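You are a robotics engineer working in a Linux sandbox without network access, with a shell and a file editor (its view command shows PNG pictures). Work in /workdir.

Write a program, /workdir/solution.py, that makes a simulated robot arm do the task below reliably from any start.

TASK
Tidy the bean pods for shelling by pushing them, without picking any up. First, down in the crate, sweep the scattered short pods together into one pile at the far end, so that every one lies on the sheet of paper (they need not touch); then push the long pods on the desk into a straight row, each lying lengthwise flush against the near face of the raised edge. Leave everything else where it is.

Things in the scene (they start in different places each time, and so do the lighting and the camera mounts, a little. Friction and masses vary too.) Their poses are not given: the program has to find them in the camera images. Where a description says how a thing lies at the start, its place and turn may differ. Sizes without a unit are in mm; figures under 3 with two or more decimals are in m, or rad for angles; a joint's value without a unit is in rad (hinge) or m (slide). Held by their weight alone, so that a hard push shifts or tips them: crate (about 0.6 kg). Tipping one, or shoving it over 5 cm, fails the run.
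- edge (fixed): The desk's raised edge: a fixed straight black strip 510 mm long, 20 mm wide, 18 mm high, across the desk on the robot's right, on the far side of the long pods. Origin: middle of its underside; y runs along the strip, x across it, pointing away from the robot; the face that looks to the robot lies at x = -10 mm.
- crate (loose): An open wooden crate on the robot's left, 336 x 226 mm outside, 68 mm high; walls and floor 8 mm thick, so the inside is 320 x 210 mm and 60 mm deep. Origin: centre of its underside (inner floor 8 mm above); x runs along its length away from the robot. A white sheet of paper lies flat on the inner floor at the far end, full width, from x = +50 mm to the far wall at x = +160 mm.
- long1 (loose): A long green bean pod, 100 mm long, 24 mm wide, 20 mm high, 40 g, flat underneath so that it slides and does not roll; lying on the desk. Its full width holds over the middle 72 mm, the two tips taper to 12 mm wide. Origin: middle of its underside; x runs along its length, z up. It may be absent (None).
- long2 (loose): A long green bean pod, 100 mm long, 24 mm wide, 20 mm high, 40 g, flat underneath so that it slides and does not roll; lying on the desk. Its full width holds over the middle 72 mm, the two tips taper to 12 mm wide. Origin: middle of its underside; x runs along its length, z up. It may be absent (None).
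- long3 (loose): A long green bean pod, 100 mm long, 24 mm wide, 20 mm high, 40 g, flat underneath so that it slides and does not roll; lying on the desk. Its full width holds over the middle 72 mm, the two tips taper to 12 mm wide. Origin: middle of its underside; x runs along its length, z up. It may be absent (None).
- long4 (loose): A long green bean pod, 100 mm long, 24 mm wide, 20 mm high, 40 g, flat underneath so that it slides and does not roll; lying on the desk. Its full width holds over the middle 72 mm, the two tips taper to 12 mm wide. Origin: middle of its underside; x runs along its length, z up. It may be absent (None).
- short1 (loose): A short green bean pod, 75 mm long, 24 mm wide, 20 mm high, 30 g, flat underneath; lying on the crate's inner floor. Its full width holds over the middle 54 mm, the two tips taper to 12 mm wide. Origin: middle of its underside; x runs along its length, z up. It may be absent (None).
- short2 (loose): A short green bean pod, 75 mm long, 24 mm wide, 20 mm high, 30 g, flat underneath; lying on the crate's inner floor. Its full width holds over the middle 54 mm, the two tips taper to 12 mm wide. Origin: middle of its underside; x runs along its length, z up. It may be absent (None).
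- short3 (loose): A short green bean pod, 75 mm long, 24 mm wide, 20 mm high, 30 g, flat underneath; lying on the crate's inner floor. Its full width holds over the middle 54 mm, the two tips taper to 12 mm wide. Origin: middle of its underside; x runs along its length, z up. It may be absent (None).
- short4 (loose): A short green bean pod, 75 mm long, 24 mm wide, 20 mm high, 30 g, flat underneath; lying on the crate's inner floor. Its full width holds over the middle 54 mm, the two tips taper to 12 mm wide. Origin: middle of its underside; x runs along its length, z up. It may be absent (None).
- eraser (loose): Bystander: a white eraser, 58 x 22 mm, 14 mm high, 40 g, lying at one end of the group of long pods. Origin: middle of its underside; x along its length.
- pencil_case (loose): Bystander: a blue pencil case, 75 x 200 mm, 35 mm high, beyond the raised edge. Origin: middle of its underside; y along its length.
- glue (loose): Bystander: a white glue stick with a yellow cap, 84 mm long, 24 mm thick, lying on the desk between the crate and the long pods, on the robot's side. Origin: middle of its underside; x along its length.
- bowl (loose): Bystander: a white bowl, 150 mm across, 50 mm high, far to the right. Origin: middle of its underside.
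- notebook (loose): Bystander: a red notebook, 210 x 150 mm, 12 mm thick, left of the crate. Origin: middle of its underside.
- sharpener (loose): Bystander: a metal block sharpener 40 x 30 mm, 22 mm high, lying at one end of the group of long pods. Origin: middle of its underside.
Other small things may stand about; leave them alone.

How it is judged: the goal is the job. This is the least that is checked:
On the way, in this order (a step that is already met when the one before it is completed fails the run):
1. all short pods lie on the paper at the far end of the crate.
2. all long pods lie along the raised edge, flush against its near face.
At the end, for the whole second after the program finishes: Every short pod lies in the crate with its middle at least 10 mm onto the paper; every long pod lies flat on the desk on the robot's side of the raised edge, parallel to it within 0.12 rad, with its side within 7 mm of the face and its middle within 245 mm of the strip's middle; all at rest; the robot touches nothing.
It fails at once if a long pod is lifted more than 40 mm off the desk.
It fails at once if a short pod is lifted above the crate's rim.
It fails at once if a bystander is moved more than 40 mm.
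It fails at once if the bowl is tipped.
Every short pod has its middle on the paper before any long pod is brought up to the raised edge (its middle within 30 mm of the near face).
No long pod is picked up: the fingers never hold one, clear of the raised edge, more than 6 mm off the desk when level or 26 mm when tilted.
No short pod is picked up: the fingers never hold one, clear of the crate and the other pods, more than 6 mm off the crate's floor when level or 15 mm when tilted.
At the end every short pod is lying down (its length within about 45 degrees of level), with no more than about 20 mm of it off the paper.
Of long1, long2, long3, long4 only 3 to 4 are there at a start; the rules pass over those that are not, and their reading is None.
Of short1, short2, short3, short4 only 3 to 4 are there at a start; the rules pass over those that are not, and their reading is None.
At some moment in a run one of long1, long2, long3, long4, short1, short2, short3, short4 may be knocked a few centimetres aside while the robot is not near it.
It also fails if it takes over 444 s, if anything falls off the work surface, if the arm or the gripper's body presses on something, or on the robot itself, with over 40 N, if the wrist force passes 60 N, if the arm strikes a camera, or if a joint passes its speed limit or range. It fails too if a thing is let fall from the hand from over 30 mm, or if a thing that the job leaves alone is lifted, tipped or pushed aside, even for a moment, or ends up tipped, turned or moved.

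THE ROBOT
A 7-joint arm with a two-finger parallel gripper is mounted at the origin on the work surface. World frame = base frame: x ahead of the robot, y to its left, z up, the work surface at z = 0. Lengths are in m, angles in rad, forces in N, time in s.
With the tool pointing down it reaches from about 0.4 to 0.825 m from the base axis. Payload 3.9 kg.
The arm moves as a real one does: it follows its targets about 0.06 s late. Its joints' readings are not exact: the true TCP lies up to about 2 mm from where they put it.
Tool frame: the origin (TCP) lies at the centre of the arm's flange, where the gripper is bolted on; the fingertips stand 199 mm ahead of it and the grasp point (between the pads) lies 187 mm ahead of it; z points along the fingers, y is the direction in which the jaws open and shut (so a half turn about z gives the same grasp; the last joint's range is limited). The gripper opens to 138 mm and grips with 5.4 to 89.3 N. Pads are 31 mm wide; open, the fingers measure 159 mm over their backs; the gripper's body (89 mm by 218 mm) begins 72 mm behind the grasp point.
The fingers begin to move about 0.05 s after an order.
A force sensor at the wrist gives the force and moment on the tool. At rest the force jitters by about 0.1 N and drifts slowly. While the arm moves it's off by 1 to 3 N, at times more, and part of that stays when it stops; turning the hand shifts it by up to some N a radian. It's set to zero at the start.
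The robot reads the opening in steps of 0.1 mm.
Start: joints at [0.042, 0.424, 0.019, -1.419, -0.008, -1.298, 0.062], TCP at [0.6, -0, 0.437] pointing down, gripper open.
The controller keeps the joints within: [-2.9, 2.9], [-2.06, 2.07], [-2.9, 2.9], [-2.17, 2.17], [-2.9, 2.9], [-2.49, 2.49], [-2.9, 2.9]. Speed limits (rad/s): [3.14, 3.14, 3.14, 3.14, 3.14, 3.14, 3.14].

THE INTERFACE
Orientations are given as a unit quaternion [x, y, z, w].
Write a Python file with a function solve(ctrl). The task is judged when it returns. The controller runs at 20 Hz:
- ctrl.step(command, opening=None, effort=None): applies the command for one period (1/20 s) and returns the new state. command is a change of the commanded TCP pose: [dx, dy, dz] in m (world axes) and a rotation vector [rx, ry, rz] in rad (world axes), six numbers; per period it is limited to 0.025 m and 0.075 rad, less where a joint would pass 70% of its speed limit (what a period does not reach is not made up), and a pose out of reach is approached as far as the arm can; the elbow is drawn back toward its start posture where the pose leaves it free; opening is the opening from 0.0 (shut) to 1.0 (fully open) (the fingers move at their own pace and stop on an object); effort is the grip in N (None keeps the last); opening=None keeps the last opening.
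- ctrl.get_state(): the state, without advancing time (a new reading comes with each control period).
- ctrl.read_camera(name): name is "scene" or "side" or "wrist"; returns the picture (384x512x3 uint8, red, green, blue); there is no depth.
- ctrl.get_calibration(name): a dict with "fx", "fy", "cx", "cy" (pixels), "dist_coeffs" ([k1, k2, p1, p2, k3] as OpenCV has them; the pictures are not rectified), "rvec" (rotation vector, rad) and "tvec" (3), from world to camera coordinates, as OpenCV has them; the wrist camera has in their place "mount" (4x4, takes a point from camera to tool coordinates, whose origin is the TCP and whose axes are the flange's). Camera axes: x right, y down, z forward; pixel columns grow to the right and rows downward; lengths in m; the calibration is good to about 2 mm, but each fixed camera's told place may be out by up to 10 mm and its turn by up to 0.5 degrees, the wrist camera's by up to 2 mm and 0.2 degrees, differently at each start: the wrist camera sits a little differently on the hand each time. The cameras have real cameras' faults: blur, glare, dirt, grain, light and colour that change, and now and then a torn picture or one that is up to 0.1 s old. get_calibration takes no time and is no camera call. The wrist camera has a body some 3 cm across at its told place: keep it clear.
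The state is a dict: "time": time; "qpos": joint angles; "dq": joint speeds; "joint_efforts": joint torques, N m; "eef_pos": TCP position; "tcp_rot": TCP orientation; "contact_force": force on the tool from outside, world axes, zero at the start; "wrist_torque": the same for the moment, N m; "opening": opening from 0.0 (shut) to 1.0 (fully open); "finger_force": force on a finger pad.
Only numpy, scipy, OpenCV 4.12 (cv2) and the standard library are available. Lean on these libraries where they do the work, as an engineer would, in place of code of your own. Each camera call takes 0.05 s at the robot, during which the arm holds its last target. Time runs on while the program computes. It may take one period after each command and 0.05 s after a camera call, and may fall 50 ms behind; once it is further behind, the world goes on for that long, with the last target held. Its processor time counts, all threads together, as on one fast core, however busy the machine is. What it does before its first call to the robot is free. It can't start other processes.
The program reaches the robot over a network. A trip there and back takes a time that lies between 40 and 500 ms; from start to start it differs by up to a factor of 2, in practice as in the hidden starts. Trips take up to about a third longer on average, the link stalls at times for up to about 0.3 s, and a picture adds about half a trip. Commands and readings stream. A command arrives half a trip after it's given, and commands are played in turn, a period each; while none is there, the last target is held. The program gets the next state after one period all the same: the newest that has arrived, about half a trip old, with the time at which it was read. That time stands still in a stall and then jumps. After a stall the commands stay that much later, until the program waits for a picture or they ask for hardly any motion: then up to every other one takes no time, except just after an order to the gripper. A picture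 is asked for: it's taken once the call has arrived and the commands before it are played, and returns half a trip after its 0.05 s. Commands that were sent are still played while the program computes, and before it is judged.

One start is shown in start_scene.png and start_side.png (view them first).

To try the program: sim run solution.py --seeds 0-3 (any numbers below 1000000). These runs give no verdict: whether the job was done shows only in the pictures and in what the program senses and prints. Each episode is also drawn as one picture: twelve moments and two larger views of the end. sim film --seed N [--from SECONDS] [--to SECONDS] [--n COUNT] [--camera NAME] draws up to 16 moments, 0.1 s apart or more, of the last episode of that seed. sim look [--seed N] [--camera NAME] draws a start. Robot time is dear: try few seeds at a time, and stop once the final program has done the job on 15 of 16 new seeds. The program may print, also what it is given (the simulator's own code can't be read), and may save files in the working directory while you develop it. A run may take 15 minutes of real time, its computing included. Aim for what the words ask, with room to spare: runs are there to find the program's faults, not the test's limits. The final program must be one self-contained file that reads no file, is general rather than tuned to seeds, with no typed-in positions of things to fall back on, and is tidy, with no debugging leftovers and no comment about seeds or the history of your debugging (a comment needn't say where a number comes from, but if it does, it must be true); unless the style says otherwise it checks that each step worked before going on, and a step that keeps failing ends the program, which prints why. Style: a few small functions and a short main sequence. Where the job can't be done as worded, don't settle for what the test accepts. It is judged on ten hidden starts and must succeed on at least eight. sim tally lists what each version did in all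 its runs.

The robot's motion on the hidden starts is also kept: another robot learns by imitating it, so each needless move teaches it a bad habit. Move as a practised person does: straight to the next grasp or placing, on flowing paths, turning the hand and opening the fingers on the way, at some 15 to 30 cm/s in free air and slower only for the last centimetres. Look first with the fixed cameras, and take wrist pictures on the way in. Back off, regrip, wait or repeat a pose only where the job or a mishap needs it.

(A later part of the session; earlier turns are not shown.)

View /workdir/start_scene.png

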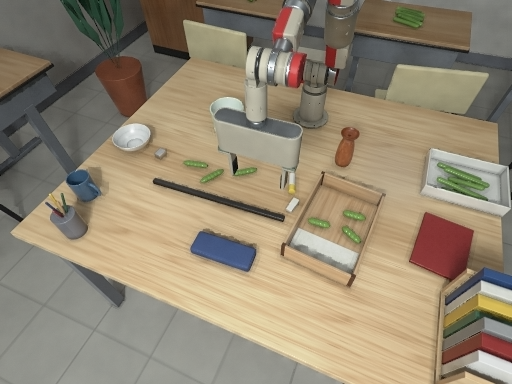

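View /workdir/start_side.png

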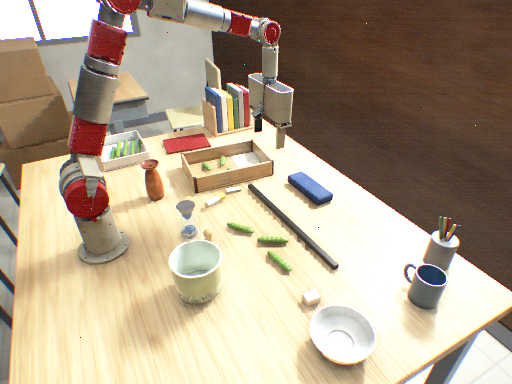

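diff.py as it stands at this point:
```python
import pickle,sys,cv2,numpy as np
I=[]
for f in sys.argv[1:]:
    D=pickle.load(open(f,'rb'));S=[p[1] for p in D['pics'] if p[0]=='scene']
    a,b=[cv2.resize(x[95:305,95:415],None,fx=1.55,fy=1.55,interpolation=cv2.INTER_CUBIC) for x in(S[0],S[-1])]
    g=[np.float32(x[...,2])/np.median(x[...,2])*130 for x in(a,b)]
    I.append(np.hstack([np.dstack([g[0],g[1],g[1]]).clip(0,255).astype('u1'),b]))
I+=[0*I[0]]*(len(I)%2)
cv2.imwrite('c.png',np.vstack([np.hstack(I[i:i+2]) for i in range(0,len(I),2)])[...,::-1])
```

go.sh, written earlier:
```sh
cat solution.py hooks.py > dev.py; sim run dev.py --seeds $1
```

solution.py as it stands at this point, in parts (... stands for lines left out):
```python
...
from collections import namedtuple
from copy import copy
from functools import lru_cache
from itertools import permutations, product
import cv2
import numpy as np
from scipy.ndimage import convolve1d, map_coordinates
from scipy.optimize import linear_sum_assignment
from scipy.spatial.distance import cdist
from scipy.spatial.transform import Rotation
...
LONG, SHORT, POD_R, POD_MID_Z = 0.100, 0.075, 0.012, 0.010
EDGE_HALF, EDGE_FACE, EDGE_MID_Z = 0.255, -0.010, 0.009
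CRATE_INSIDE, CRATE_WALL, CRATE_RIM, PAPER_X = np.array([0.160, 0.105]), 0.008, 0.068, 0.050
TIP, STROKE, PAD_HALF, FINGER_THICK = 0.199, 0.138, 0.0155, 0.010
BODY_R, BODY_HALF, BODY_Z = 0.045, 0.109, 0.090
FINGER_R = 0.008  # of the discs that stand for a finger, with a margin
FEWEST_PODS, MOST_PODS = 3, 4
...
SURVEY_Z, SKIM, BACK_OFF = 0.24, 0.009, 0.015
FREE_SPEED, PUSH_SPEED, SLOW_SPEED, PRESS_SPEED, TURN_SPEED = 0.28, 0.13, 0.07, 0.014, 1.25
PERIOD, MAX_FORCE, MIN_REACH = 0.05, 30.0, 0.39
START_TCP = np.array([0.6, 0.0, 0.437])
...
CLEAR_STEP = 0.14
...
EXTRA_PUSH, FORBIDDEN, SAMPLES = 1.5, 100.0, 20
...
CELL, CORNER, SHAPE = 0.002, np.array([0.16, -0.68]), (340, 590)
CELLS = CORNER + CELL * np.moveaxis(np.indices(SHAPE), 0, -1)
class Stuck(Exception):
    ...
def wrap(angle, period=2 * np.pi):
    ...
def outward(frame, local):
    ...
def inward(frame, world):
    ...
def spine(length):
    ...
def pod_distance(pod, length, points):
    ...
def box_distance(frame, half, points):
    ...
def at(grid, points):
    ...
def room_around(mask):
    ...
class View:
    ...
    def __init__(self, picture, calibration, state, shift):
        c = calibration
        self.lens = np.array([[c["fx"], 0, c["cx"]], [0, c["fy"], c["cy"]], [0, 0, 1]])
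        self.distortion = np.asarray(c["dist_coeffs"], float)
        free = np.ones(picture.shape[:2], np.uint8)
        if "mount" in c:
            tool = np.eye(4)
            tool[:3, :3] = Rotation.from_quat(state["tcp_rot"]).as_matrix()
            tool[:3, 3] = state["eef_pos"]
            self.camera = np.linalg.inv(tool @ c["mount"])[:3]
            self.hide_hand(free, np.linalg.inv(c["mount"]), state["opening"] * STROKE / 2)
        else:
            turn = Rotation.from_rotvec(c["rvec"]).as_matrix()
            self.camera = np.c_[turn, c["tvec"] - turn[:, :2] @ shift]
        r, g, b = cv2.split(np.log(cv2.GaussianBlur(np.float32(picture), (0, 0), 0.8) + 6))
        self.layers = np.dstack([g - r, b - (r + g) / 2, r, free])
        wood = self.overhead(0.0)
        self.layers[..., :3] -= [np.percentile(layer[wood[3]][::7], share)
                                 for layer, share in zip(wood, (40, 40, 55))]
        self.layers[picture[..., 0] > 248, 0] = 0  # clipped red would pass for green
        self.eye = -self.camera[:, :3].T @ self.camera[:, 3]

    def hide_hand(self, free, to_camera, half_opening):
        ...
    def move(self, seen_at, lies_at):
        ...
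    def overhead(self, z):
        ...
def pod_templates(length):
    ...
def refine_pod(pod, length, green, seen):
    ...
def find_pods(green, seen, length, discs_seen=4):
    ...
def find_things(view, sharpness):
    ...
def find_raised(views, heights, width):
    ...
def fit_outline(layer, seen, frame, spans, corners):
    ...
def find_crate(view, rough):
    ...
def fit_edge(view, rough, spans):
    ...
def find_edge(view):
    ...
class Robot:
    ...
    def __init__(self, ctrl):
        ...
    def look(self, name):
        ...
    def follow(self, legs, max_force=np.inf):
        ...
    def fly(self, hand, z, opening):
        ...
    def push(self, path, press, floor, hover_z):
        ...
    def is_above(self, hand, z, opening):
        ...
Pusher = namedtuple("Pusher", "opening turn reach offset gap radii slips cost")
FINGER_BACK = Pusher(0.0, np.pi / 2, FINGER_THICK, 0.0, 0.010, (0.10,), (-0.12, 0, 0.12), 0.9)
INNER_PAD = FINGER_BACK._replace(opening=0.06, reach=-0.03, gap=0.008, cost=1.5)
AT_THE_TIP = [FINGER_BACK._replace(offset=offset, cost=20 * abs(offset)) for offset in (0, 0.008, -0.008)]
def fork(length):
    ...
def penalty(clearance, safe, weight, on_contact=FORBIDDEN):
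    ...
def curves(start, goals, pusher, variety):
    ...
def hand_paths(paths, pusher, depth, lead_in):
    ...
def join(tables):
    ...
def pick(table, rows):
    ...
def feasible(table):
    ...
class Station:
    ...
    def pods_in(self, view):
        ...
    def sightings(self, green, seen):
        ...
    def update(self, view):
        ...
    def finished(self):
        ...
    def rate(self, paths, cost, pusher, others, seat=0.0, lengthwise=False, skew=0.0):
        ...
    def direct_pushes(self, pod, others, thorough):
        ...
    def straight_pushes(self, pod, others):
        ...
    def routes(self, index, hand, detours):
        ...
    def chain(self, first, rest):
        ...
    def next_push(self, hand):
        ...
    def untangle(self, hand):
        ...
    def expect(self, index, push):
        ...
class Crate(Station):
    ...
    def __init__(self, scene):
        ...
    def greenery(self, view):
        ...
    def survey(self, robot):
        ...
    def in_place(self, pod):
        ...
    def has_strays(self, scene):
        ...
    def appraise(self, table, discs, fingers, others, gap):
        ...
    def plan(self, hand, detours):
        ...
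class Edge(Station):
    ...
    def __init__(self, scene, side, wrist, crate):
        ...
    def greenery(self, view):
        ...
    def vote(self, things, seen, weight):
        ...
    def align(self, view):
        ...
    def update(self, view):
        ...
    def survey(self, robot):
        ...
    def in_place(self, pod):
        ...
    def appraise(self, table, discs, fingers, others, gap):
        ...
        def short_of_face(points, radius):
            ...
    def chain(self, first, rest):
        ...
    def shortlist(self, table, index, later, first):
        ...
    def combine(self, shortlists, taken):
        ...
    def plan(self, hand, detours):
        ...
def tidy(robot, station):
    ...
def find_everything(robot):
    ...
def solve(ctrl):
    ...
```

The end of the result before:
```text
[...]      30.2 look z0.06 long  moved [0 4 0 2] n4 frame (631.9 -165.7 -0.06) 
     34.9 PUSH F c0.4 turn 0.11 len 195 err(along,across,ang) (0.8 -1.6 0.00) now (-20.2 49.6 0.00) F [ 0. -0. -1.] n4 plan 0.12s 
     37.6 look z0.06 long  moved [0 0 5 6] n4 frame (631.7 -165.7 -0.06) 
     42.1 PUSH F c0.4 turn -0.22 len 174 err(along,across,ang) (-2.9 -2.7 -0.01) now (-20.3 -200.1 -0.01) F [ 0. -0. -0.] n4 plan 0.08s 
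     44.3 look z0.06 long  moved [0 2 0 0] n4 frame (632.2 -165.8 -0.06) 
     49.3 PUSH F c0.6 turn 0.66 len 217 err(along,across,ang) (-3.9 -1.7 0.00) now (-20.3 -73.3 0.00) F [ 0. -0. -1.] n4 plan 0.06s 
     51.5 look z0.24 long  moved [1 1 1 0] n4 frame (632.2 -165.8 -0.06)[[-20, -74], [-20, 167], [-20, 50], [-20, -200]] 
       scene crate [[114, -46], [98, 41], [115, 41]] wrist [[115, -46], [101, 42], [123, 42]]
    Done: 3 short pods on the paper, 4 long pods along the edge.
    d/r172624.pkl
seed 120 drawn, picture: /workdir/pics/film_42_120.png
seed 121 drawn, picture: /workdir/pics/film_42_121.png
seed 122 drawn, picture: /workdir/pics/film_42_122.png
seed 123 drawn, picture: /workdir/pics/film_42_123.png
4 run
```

```bash
cd /workdir && python3 show.py d/r221739.pkl a.png; python3 diff.py d/r206922.pkl d/r221739.pkl d/r237809.pkl d/r236298.pkl d/r172624.pkl d/r225256.pkl
```

View /workdir/a.png

View /workdir/c.png

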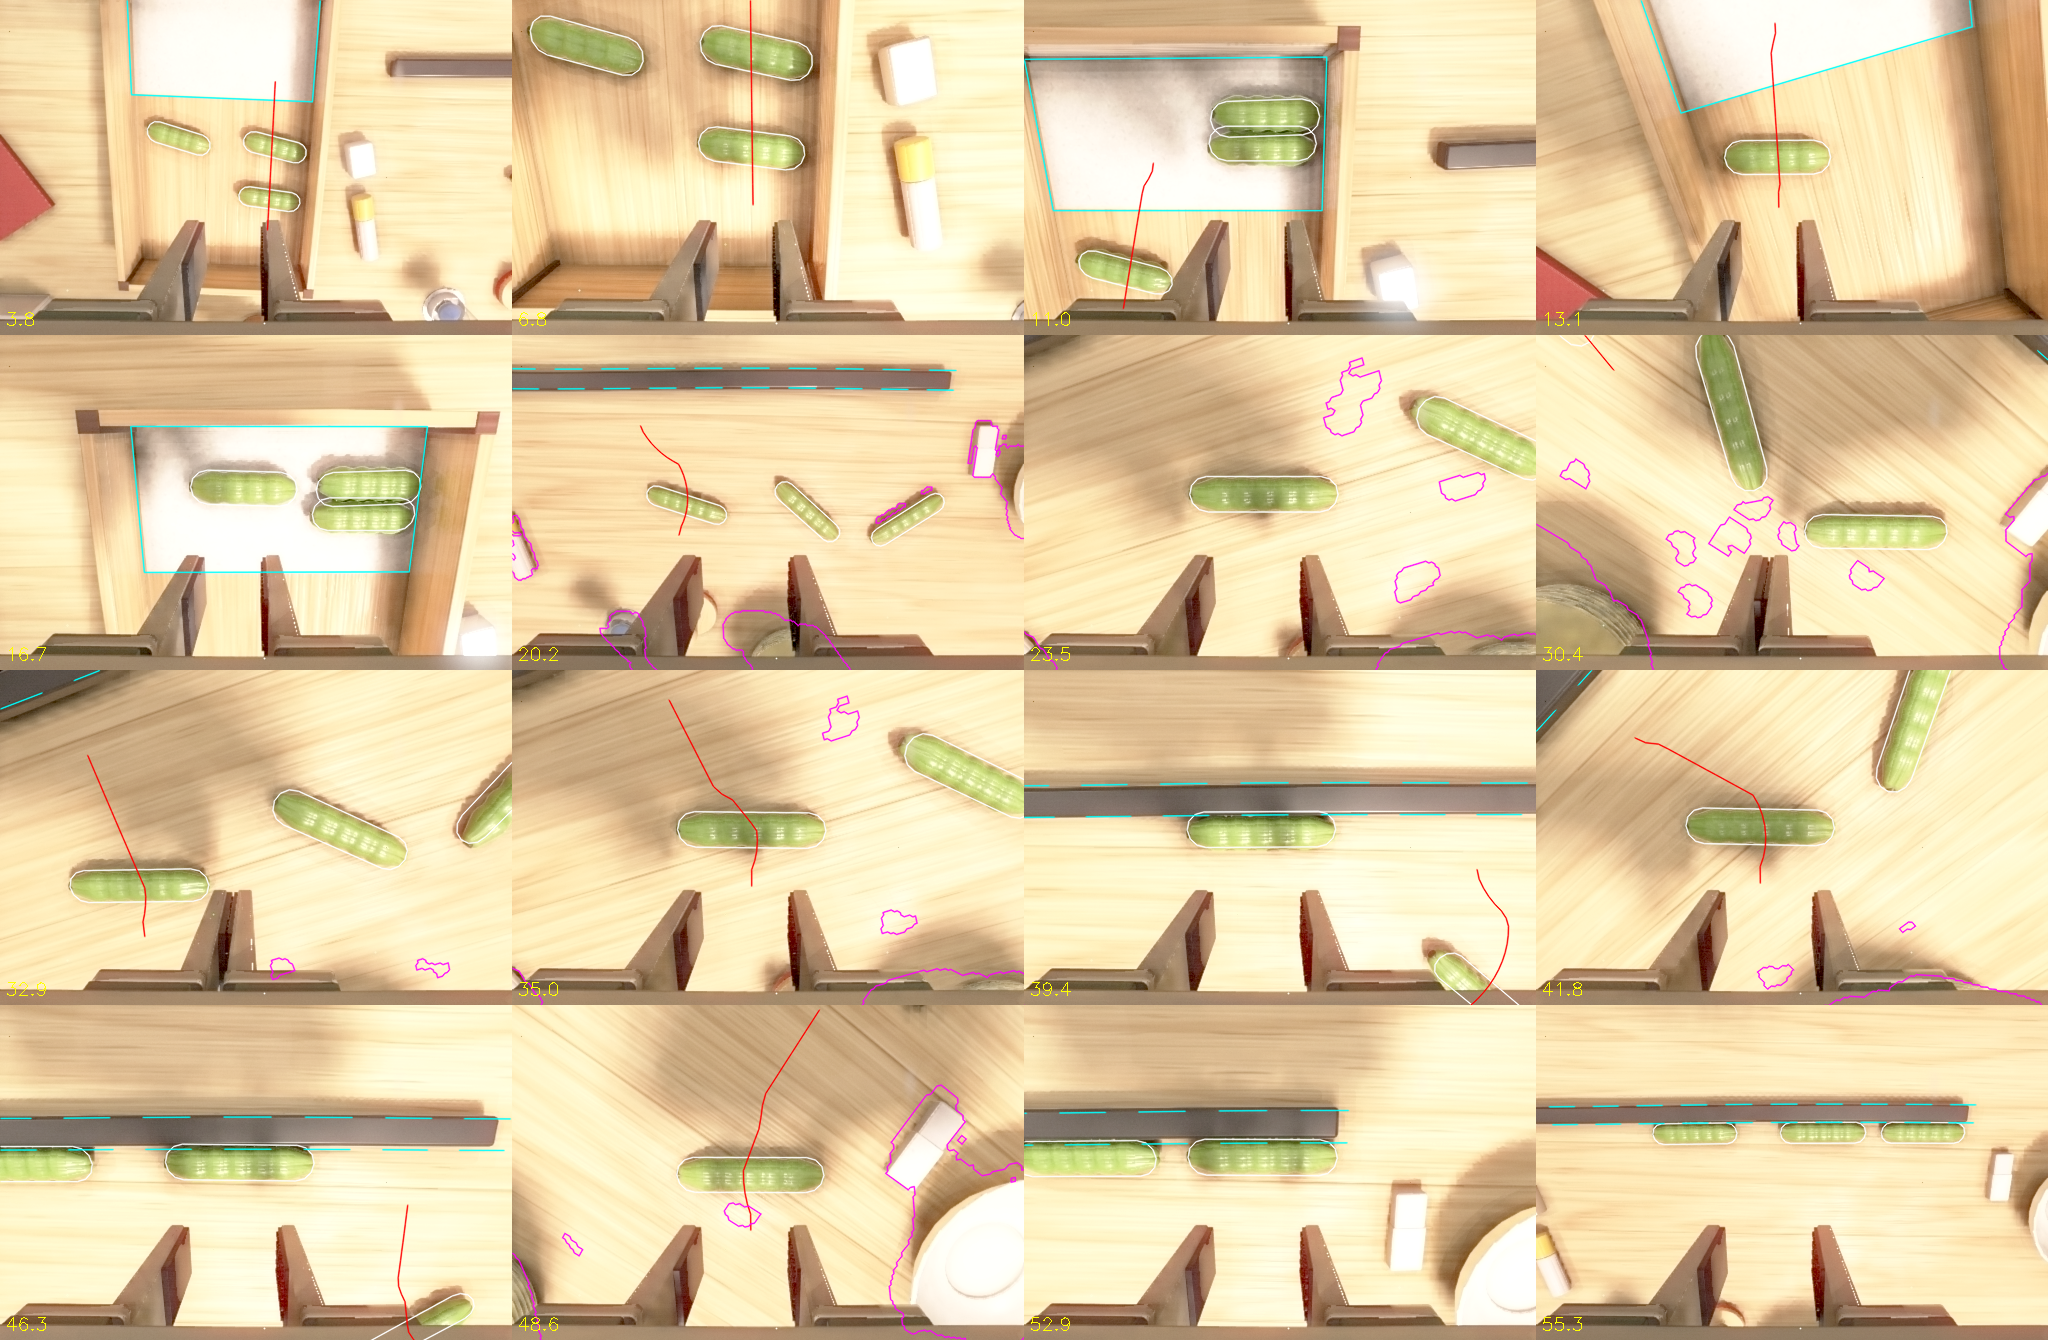

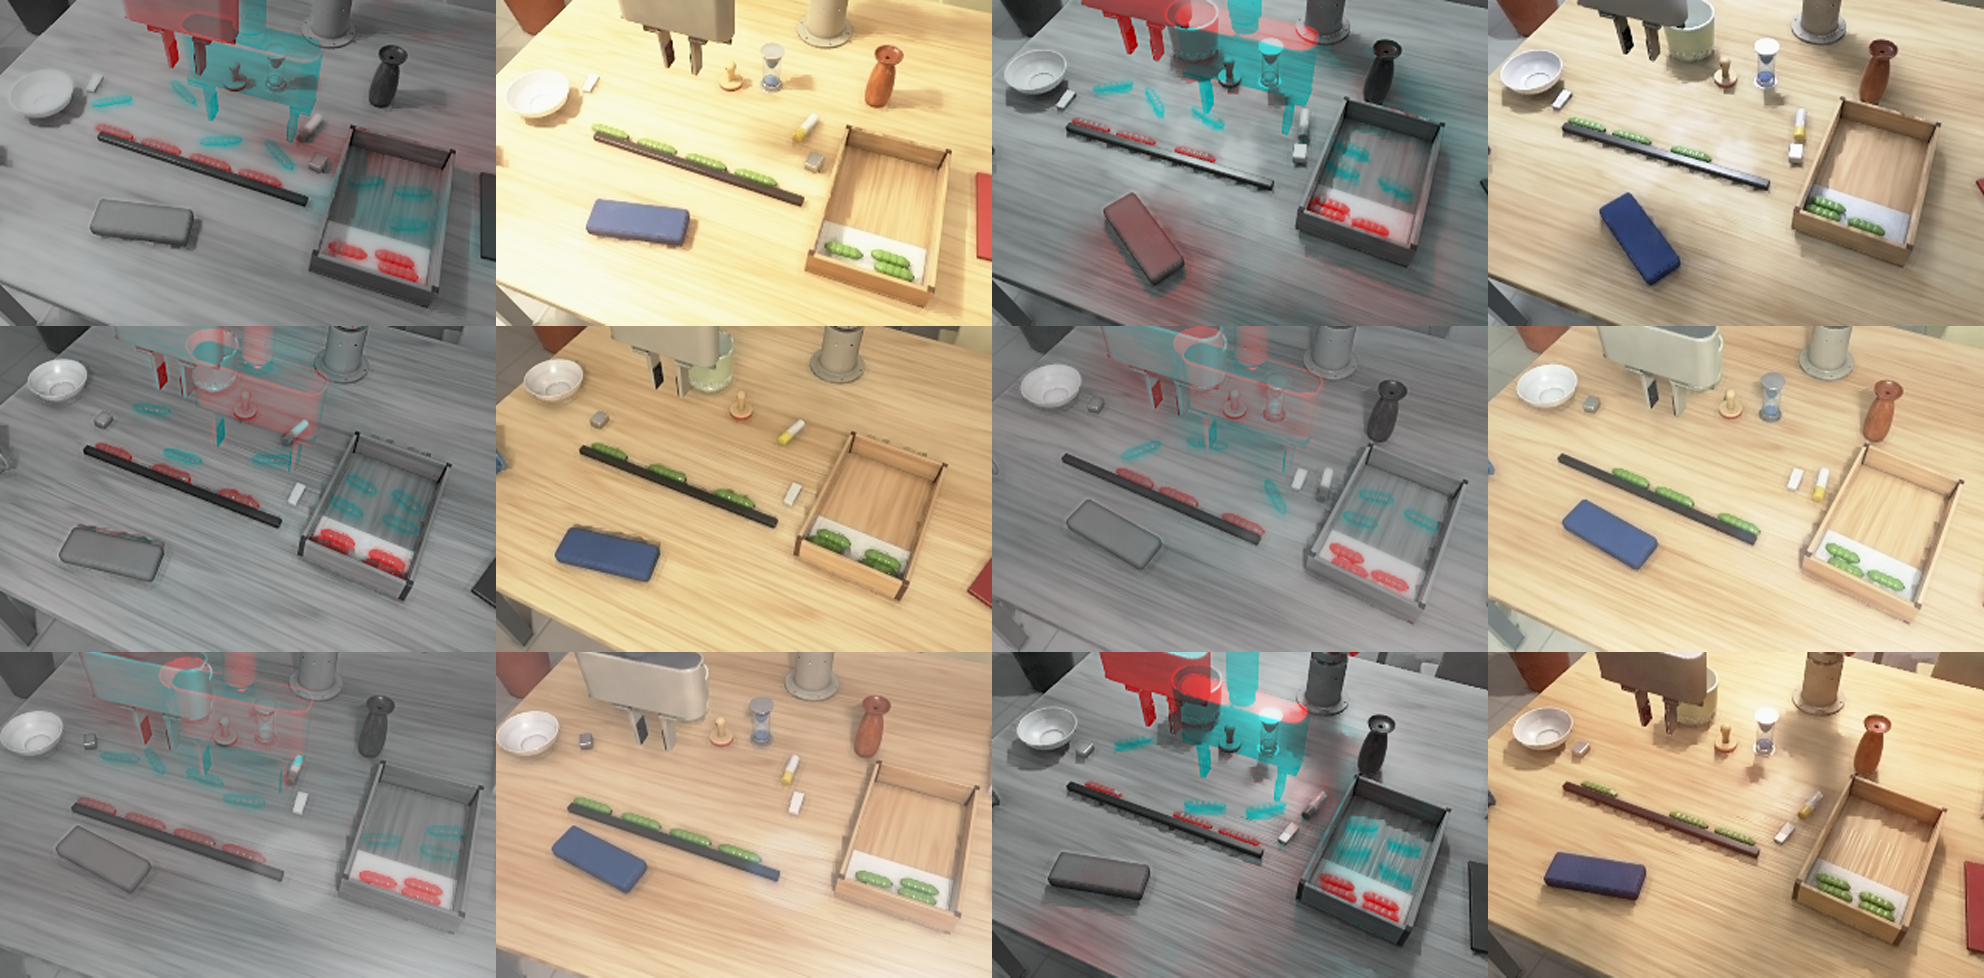

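```bash
cd /workdir && cat > t9.py <<'E'
import pickle,sys
from solution import *
D=pickle.load(open('d/r221739.pkl','rb'));I=[]
for n,im,s in D['pics']:
    if n=='wrist' and any(abs(s['time']-t)<.2 for t in(20.25,23.5,30.4,48.6)):
        v=View(im,D['cal'][n],s,0);L=v.layers
        g=lambda a:np.dstack([np.uint8(a.clip(0,1)*255)]*3)
        I.append(np.hstack([im,g(L[...,1]/.34+.2),g(-L[...,0]/.5+.2),g((im[...,2]-190.)/65)])[:335])
        print(np.percentile(im[:300].reshape(-1,3),[10,40,70,90,97],axis=0).tolist())
cv2.imwrite('a.png',np.vstack(I)[...,::-1])
E
python3 t9.py
```

View /workdir/a.png

```text
[[130.0, 92.0, 66.0], [245.0, 204.0, 141.0], [254.0, 222.0, 158.0], [255.0, 228.0, 166.0], [255.0, 232.0, 174.0]]
[[166.0, 131.0, 81.0], [228.0, 193.0, 128.0], [255.0, 236.0, 175.0], [255.0, 245.0, 192.0], [255.0, 249.0, 200.0]]
[[140.0, 116.0, 69.0], [203.0, 163.0, 110.0], [255.0, 233.0, 171.0], [255.0, 244.0, 187.0], [255.0, 247.0, 195.0]]
[[161.0, 124.0, 78.0], [215.0, 173.0, 117.0], [255.0, 237.0, 176.0], [255.0, 246.0, 194.0], [255.0, 255.0, 248.0]]
```

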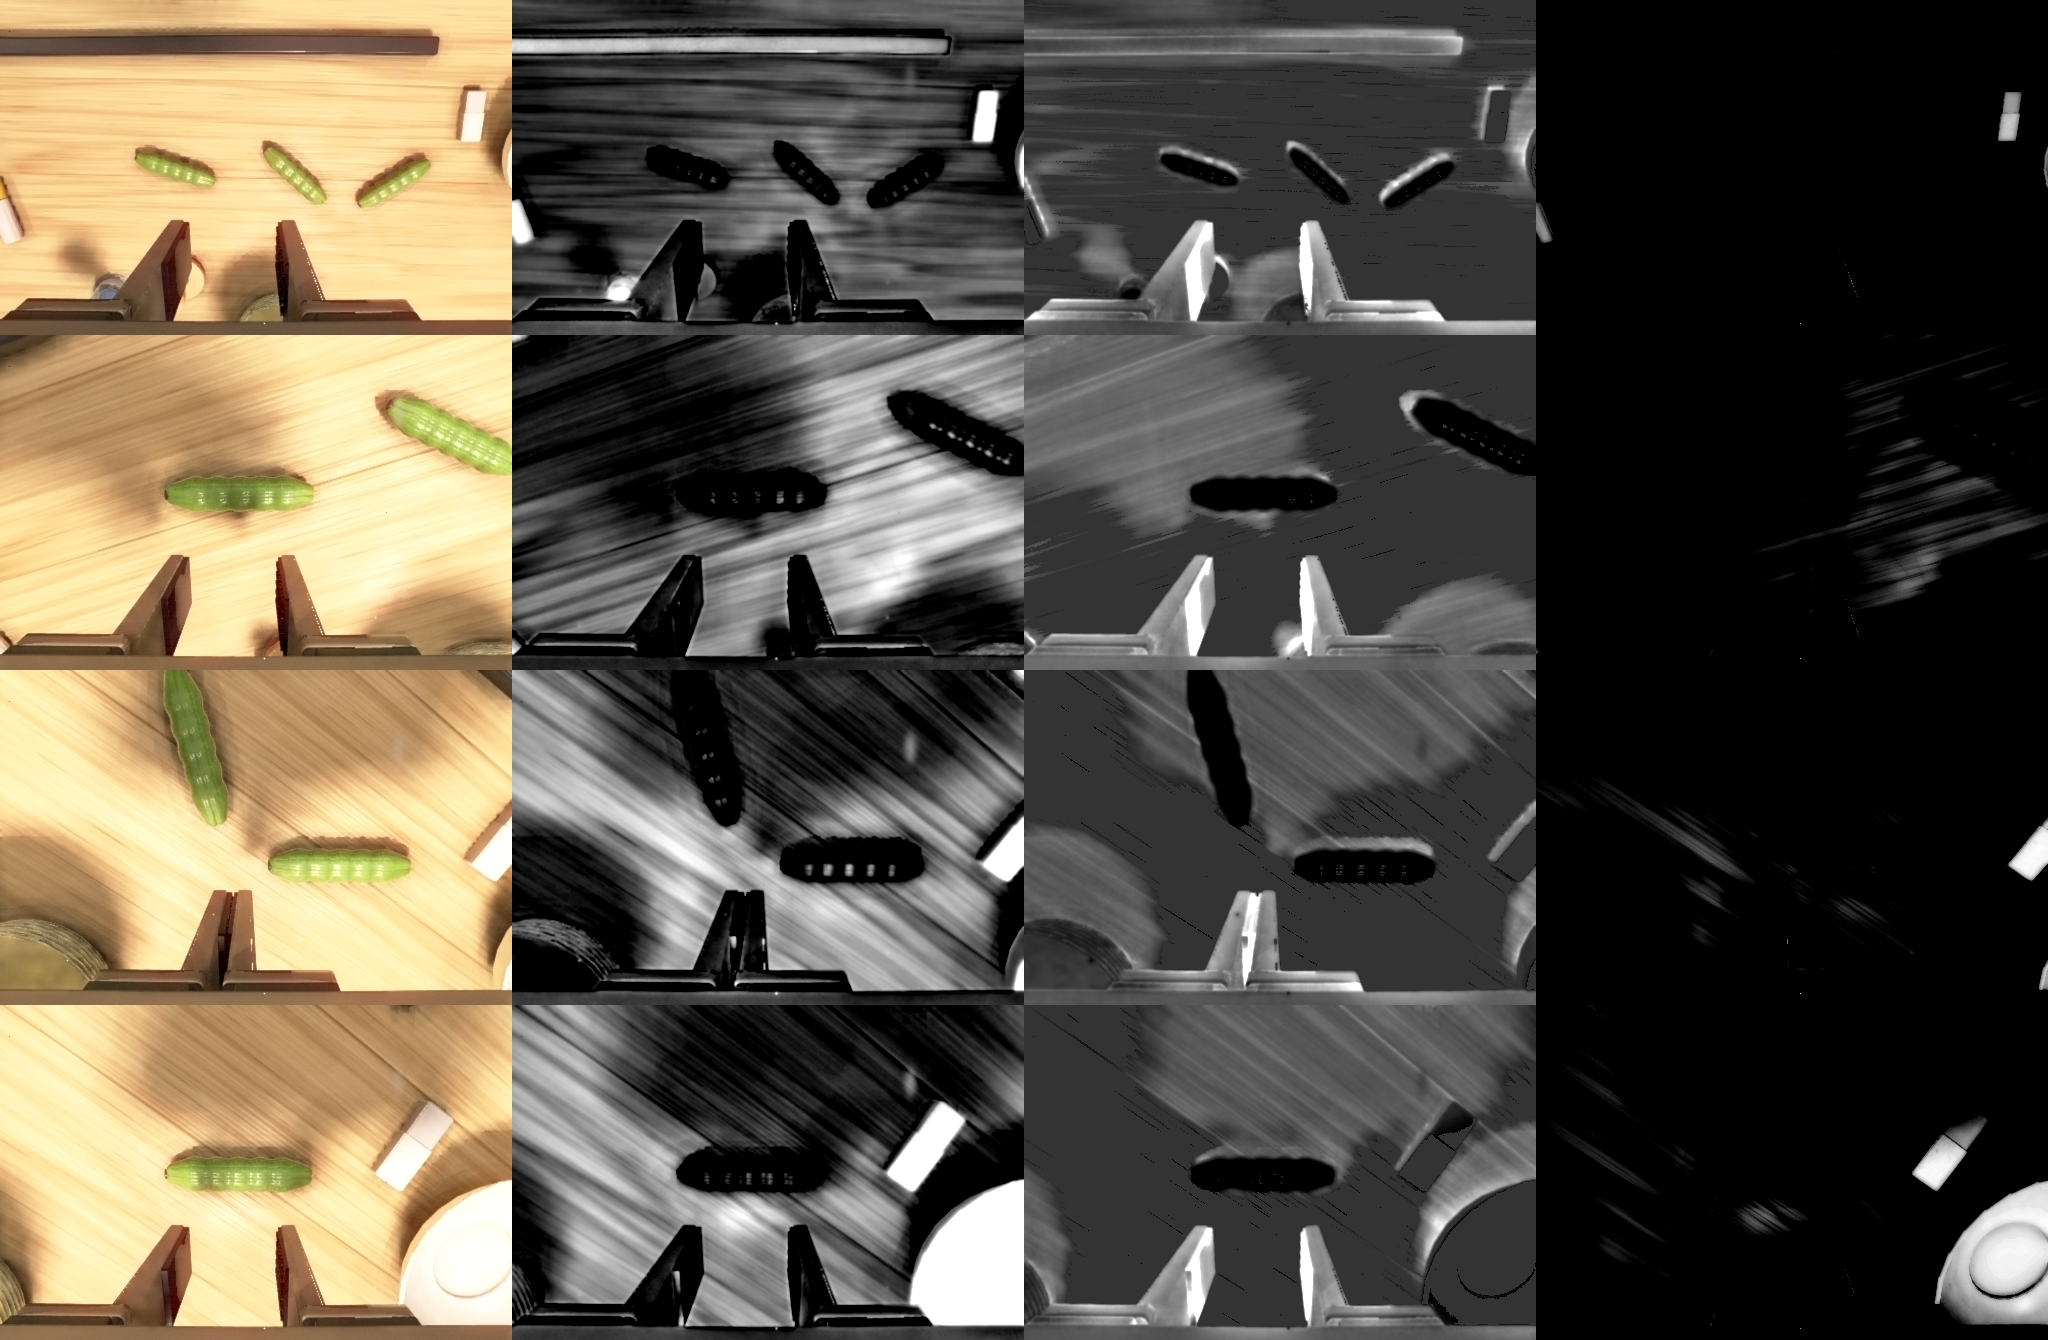

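```bash
cd /workdir && cp solution.py v3.py && python3 - <<'E'
s=open('solution.py').read()
a='''        self.layers[picture[..., 0] > 248, 0] = 0  # clipped red would pass for green
'''
b='''        clipped = picture[..., 0] > 248  # where red is clipped, wood would pass for green or for white
        self.layers[clipped, 0] = 0
        self.layers[clipped, 1] = np.minimum(self.layers[..., 1], (2 * (b - g) + 0.42).clip(0))[clipped]
'''
assert a in s
open('solution.py','w').write(s.replace(a,b))
E
cat > t10.py <<'E'
import pickle,glob,sys
import solution as S, v3
import numpy as np,cv2
I=[]
for f in sorted(glob.glob('d/r*.pkl')):
    D=pickle.load(open(f,'rb'))
    if [p[0] for p in D["pics"][:5]]!=["scene","side","wrist","wrist","scene"]:continue
    R=[]
    for M in (v3,S):
        V=[M.View(im,D['cal'][n],s,np.zeros(2)) for n,im,s in D['pics']]
        c=M.Crate(V[0])
        class Rb:
            def fly(s,*a):return V[3]
        c.survey(Rb());e=M.Edge(V[4],V[1],V[2],c);r=[]
        for ev in D['ev']:
            if ev[0]=='upd' and ev[2][0]=='l':
                e.frame=ev[4];e.marks=[];e.update(V[ev[1]-1]);e.pods=ev[3].copy();r.append(e.room<.0005)
        R.append((c.frame,np.any(r[:3],0) if r else e.room<.0005,V))
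    a,b=R[0][1],R[1][1]
    print(f,((R[0][0]-R[1][0])*1e3).round(1),(a&~b).sum(),(b&~a).sum())
    if (a^b).sum()>30:
        img=np.full(a.shape+(3,),255,'u1');img[a&b]=120;img[a&~b]=(0,0,255);img[b&~a]=(255,0,0);I.append(cv2.putText(img[20:280,:450][::-1,::-1].copy(),f,(5,20),0,.5,(0,150,0)))
I+=[0*I[0]]*(4-len(I)%4);cv2.imwrite('a.png',np.vstack([np.hstack(I[i:i+4]) for i in range(0,len(I),4)]))
E
python3 t10.py
```

View /workdir/a.png

```text
d/r172624.pkl [0. 0. 0.] 0 0
d/r174192.pkl [0. 0. 0.] 569 54
d/r189823.pkl [0. 0. 0.] 58 9
d/r200423.pkl [0. 0. 0.] 36 9
d/r206922.pkl [0. 0. 0.] 490 375
d/r208744.pkl [-0.  0.  0.] 1254 241
d/r217623.pkl [0. 0. 0.] 0 0
d/r221739.pkl [-0.9 -0.6  4.6] 1314 105
d/r223121.pkl [0. 0. 0.] 0 0
d/r225256.pkl [0. 0. 0.] 592 1
d/r228266.pkl [0. 0. 0.] 13 0
d/r236298.pkl [0. 0. 0.] 0 0
d/r236847.pkl [0. 0. 0.] 0 0
d/r237809.pkl [0. 0. 0.] 0 0
d/r243902.pkl [0. 0. 0.] 1 0
d/r246368.pkl [0. 0. 0.] 0 0
d/r249243.pkl [0. 0. 0.] 72 46
d/r275465.pkl [0. 0. 0.] 0 0
```

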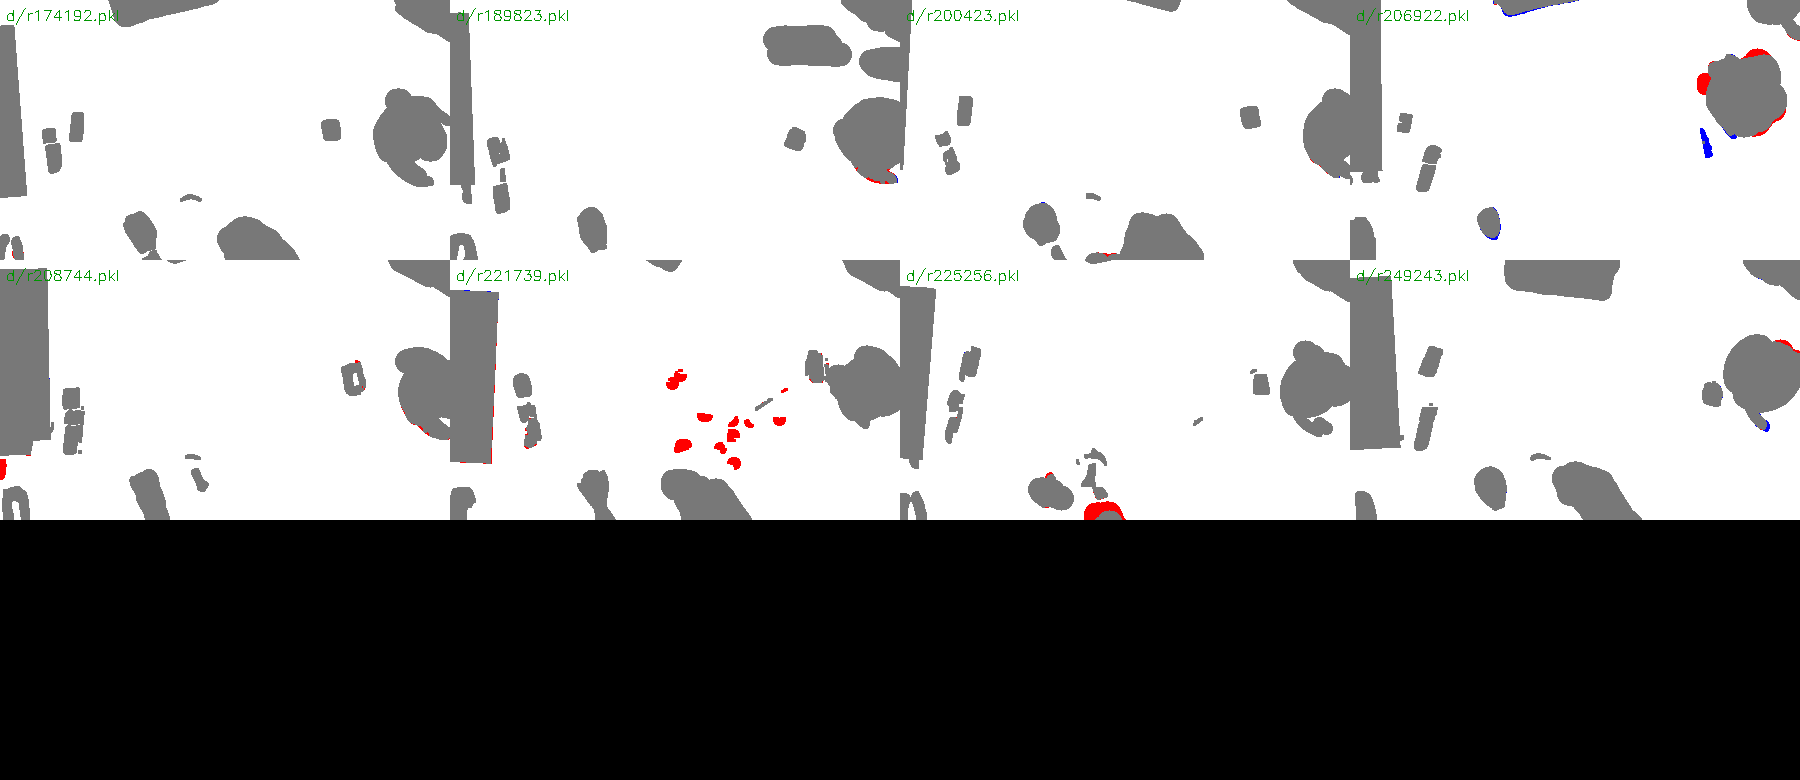

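```bash
cd /workdir && sh go.sh 130-133 > run130.log; cut -c1-150 run130.log
```

```text
seed 130: ran (71.23 s, 4.85 s of it while the program computed)
  peaks (forces smoothed over 0.04 s; joint_speed as a share of its limit): {'wrist_N': 9.8, 'joint_speed': 0.36}
  printed:
      4.3 look z0.24 short moved [14 12 12 14] n4 frame (508.5 329.0 0.01)[[-75, 53], [13, -48], [-74, -58], [11, 64]] 
      7.5 look z0.08 short moved [2 2 2 2] n4 frame (508.5 329.0 0.01) 
     11.9 PUSH F c0.9 turn 0.11 len 187 err(along,across,ang) (-5.2 -0.2 -0.01) now (98.3 -43.6 -0.01) F [ 0.  0. -0.] n4 plan 0.29s 
     14.2 look z0.08 short moved [4 0 0 2] n4 frame (508.5 329.0 0.01) 
     18.5 PUSH F c1.2 turn 0.00 len 189 err(along,across,ang) (-1.6 -3.8 -0.02) now (101.8 48.8 -0.02) F [ 0.  0. -1.] n4 plan 0.15s 
     22.3 look z0.24 long  moved [7 2 5 1] n4 frame (550.5 -154.6 0.02)[[-169, -278], [-104, 116], [-134, -155], [-95, -26]] 
       scene crate [[101, 52], [98, -43], [116, -43]] wrist [[102, 49], [119, -46], [123, 60], [98, -47]]
     25.8 look z0.06 long  moved [0 3 0 2] n4 frame (550.5 -154.6 0.02) 
     30.2 PUSH F c0.5 turn 0.43 len 119 err(along,across,ang) (10.5 0.2 0.01) now (-20.6 136.3 0.01) F [ 0.  0. -0.] n4 plan 0.67s 
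     32.7 look z0.06 long  moved [0 2 0 2] n4 frame (549.4 -154.7 0.03) 
     37.4 PUSH F c0.8 turn 0.15 len 124 err(along,across,ang) (1.5 -1.9 0.00) now (-20.3 23.6 0.00) F [ 0. -0. -0.] n4 plan 0.56s 
     39.9 look z0.06 long  moved [0 0 2 5] n4 frame (549.5 -154.7 0.03) 
     45.0 PUSH F c0.8 turn 0.42 len 173 err(along,across,ang) (11.6 -2.5 0.01) now (-20.1 -82.3 0.00) F [ 0. -0. -1.] n4 plan 0.38s 
     47.5 look z0.06 long  moved [0 0 0 0] n4 frame (549.9 -154.6 0.03) 
     50.8 PUSH Fs c8.7 turn 0.00 len 82 err(along,across,ang) (0.0 0.0 0.00) now (-199.0 -213.7 -1.08) F [-0. -0. -0.] n4 plan 0.22s 
     52.8 look z0.06 long  moved [0 0 1 0] n4 frame (549.9 -154.6 0.03) 
     57.9 PUSH F c3.7 turn 1.07 len 206 err(along,across,ang) (-2.0 -2.4 0.02) now (-19.7 -200.5 0.02) F [ 0. -0. -0.] n4 plan 0.06s 
     60.4 look z0.24 long  moved [ 0  1 65  2] n4 frame (550.0 -154.6 0.03)[[-20, -85], [-21, 137], [-19, -200], [-84, 34]] 
       scene crate [[101, 52], [98, -43], [116, -43]] wrist [[102, 49], [119, -46], [123, 60], [98, -47]]
     63.4 look z0.06 long  moved [0 2 0 2] n4 frame (549.7 -154.7 0.03) 
     66.8 PUSH F c0.1 turn 0.00 len 75 err(along,across,ang) (2.4 -1.9 -0.00) now (-20.1 27.3 -0.00) F [ 0. -0. -0.] n4 plan 0.02s 
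     69.1 look z0.24 long  moved [2 1 1 2] n4 frame (549.6 -154.7 0.03)[[-19, 28], [-19, -83], [-19, -198], [-20, 138]] 
       scene crate [[101, 52], [98, -43], [116, -43]] wrist [[102, 49], [119, -46], [123, 60], [98, -47]]
    Done: 4 short pods on the paper, 4 long pods along the edge.
    d/r213637.pkl
seed 131: ran (59.45 s, 3.35 s of it while the program computed)
  peaks (forces smoothed over 0.04 s; joint_speed as a share of its limit): {'wrist_N': 8.33, 'joint_speed': 0.41}
  printed:
      4.1 look z0.24 short moved [8 9 6 6] n4 frame (519.1 349.8 0.00)[[5, 22], [-75, 30], [-3, -75], [-62, -78]] 
      7.0 look z0.08 short moved [2 1 1 1] n4 frame (519.1 349.8 0.00) 
     11.4 PUSH F c0.8 turn 0.00 len 193 err(along,across,ang) (-6.1 -5.7 -0.01) now (103.7 13.7 -0.01) F [ 0. -0. -0.] n4 plan 0.31s 
     14.4 look z0.08 short moved [1 0 0 0] n4 frame (519.1 349.8 0.00) 
     16.2 look z0.08 short moved [ 0 19  0  0] n4 frame (519.1 349.8 0.00) 
     20.0 PUSH B c3.6 turn -0.11 len 128 err(along,across,ang) (0.0 0.0 0.00) now (115.0 -75.2 0.00) F [-0. -0. -1.] n4 plan 0.54s 
     22.1 look z0.08 short moved [0 0 5 0] n4 frame (519.1 349.8 0.00) 
     25.4 PUSH H c16.1 turn 0.00 len 78 err(along,across,ang) (-5.4 2.1 -0.01) now (5.5 -68.7 0.22) F [-0.  0. -1.] n4 plan 0.24s 
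     27.9 look z0.08 short moved [1 0 0 0] n4 frame (519.1 349.8 0.00) 
     31.3 PUSH F c2.2 turn 0.00 len 93 err(along,across,ang) (-4.5 0.9 -0.02) now (79.1 -72.5 -0.02) F [ 0. -0. -1.] n4 plan 0.05s 
     34.7 look z0.24 long  moved [ 8  3 10] n3 frame (649.1 -153.1 -0.07)[[-128, -233], [-146, -124], [-172, 77]] 
       scene crate [[80, -71], [103, 18], [112, -75]] wrist [[79, -72], [115, -77], [125, 14], [104, 16]]
     37.9 look z0.06 long  moved [3 3 0] n3 frame (649.1 -153.1 -0.07) 
     41.8 PUSH F c0.2 turn -0.43 len 124 err(along,across,ang) (-4.9 -0.8 0.01) now (-20.4 -198.8 0.01) F [ 0. -0. -0.] n3 plan 0.10s 
     44.0 look z0.06 long  moved [3 3 0] n3 frame (648.9 -153.0 -0.07) 
     48.2 PUSH F c0.3 turn -0.81 len 152 err(along,across,ang) (-8.7 -0.5 0.00) now (-21.1 -79.2 0.00) F [ 0.  0. -1.] n3 plan 0.08s 
     50.7 look z0.06 long  moved [0 0 4] n3 frame (648.6 -153.0 -0.07) 
     55.1 PUSH F c0.3 turn 0.88 len 175 err(along,across,ang) (3.3 -0.1 0.00) now (-21.2 47.4 -0.00) F [ 0. -0. -0.] n3 plan 0.04s 
     57.4 look z0.24 long  moved [1 1 4] n3 frame (648.0 -153.0 -0.07)[[-21, 47], [-21, -75], [-21, -194]] 
       scene crate [[80, -70], [102, 17], [112, -75]] wrist [[79, -72], [115, -77], [125, 14], [104, 16]]
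    Done: 4 short pods on the paper, 3 long pods along the edge.
    d/r163684.pkl
seed 132: ran (55.22 s, 3.14 s of it while the program computed)
  peaks (forces smoothed over 0.04 s; joint_speed as a share of its limit): {'wrist_N': 21.94, 'joint_speed': 0.41}
  printed:
      3.9 look z0.24 short moved [2 1 3 1] n4 frame (557.8 288.2 -0.06)[[6, -54], [-72, 48], [18, 66], [-66, -44]] 
      6.8 look z0.08 short moved [2 2 2 2] n4 frame (557.8 288.2 -0.06) 
     10.8 PUSH F c1.0 turn 0.00 len 174 err(along,across,ang) (-0.0 -0.9 0.04) now (98.9 -45.4 0.04) F [ 0. -0. -1.] n4 plan 0.32s 
     13.0 look z0.08 short moved [3 0 0 2] n4 frame (557.8 288.2 -0.06) 
     17.2 PUSH F c1.1 turn -0.29 len 183 err(along,across,ang) (-4.4 -3.0 -0.07) now (101.0 44.4 -0.07) F [ 0. -0. -0.] n4 plan 0.13s 
     20.9 look z0.24 long  moved [3 1 4 6] n4 frame (626.7 -251.9 -0.01)[[-165, -125], [-161, 120], [-162, 265], [-125, -45]] 
       scene crate [[100, 45], [97, -43], [117, -52], [119, 65]] wrist [[101, 44], [123, 65], [118, -55], [97, -45]]
     24.2 look z0.06 long  moved [1 0 0 2] n4 frame (626.7 -251.9 -0.01) 
     28.3 PUSH B c1.1 turn -0.14 len 113 err(along,across,ang) (-8.2 0.6 0.01) now (-22.4 -49.8 0.01) F [ 0. -0. -0.] n4 plan 0.69s 
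     31.6 look z0.06 long  moved [10  0  0  0] n4 frame (626.8 -251.9 -0.01) 
     36.7 PUSH F c0.6 turn -0.52 len 173 err(along,across,ang) (-1.6 -2.6 0.01) now (-20.6 -182.8 0.00) F [ 0. -0. -0.] n4 plan 0.70s 
     39.4 look z0.06 long  moved [0 0 3 0] n4 frame (627.5 -251.9 -0.01) 
     43.7 PUSH F c0.4 turn -0.17 len 162 err(along,across,ang) (5.4 -0.5 0.01) now (-20.6 78.3 0.01) F [ 0. -0. -1.] n4 plan 0.10s 
     45.9 look z0.06 long  moved [0 0 0 4] n4 frame (626.8 -251.9 -0.01) 
     50.7 PUSH F c0.6 turn -0.47 len 180 err(along,across,ang) (5.1 -0.2 0.00) now (-20.1 202.5 -0.00) F [ 0. -0. -1.] n4 plan 0.06s 
     53.2 look z0.24 long  moved [1 1 0 2] n4 frame (625.8 -251.9 -0.00)[[-20, 201], [-20, 77], [-21, -50], [-20, -185]] 
       scene crate [[100, 45], [97, -43], [117, -52], [119, 65]] wrist [[101, 44], [123, 65], [118, -55], [97, -45]]
    Done: 4 short pods on the paper, 4 long pods along the edge.
    d/r210767.pkl
seed 133: ran (61.01 s, 3.88 s of it while the program computed)
  peaks (forces smoothed over 0.04 s; joint_speed as a share of its limit): {'wrist_N': 11.52, 'joint_speed': 0.4}
  printed:
      4.1 look z0.24 short moved [10 11  6] n3 frame (498.4 306.3 0.03)[[-67, 54], [8, -61], [-59, -50]] 
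      7.1 look z0.08 short moved [1 2 2] n3 frame (498.4 306.3 0.03) 
     11.1 PUSH F c1.2 turn 0.00 len 169 err(along,across,ang) (-6.0 -4.2 0.03) now (102.2 -57.9 0.03) F [ 0. -0. -0.] n3 plan 0.19s 
     13.4 look z0.08 short moved [0 0 2] n3 frame (498.4 306.3 0.03) 
     17.7 PUSH F c0.6 turn 0.07 len 200 err(along,across,ang) (0.3 -0.2 -0.00) now (115.2 26.9 -0.00) F [ 0. -0. -0.] n3 plan 0.08s 
     21.4 look z0.24 long  moved [ 2  7  2 14] n4 frame (617.5 -231.9 -0.00)[[-141, 27], [-127, 194], [-177, 167], [-200, -170]] 
       scene crate [[115, 26], [104, -56]] wrist [[115, 27], [120, -60], [101, -54]]
     24.9 look z0.06 long  moved [0 0 0 3] n4 frame (617.5 -231.9 -0.00) 
     29.8 PUSH B c2.3 turn -0.29 len 195 err(along,across,ang) (-6.7 0.2 0.01) now (-23.3 -146.8 0.01) F [ 1. -1. -1.] n4 plan 0.79s 
     33.2 look z0.06 long  moved [0 1 0 0] n4 frame (618.3 -231.9 0.00) 
     38.1 PUSH F c0.7 turn -0.24 len 175 err(along,across,ang) (-9.0 -2.0 0.01) now (-20.2 -37.1 0.01) F [ 0. -0. -0.] n4 plan 0.58s 
     40.9 look z0.06 long  moved [0 0 5 5] n4 frame (618.6 -231.9 -0.00) 
     44.4 PUSH Bs c2.2 turn 0.00 len 90 err(along,across,ang) (4.9 -2.4 -0.01) now (-172.6 81.2 0.13) F [ 0. -0. -0.] n4 plan 0.32s 
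     46.1 look z0.06 long  moved [1 3 0 0] n4 frame (618.6 -231.9 -0.00) 
     50.2 PUSH F c0.3 turn -0.35 len 124 err(along,across,ang) (-2.5 0.2 -0.00) now (-20.1 194.9 -0.01) F [ 0. -0. -0.] n4 plan 0.06s 
     52.4 look z0.06 long  moved [0 5 0 0] n4 frame (617.5 -231.9 0.01) 
     56.7 PUSH F c0.3 turn -0.13 len 160 err(along,across,ang) (-3.4 -1.7 0.01) now (-20.1 80.1 0.01) F [ 0. -0. -1.] n4 plan 0.04s 
     58.9 look z0.24 long  moved [1 1 1 0] n4 frame (617.3 -231.9 0.00)[[-20, 196], [-19, 81], [-19, -38], [-19, -142]] 
       scene crate [[115, 26], [104, -56]] wrist [[115, 27], [120, -60], [101, -54]]
    Done: 3 short pods on the paper, 4 long pods along the edge.
    d/r234550.pkl
seed 130 drawn, picture: /workdir/pics/film_46_130.png
seed 131 drawn, picture: /workdir/pics/film_46_131.png
seed 132 drawn, picture: /workdir/pics/film_46_132.png
seed 133 drawn, picture: /workdir/pics/film_46_133.png
4 run
```

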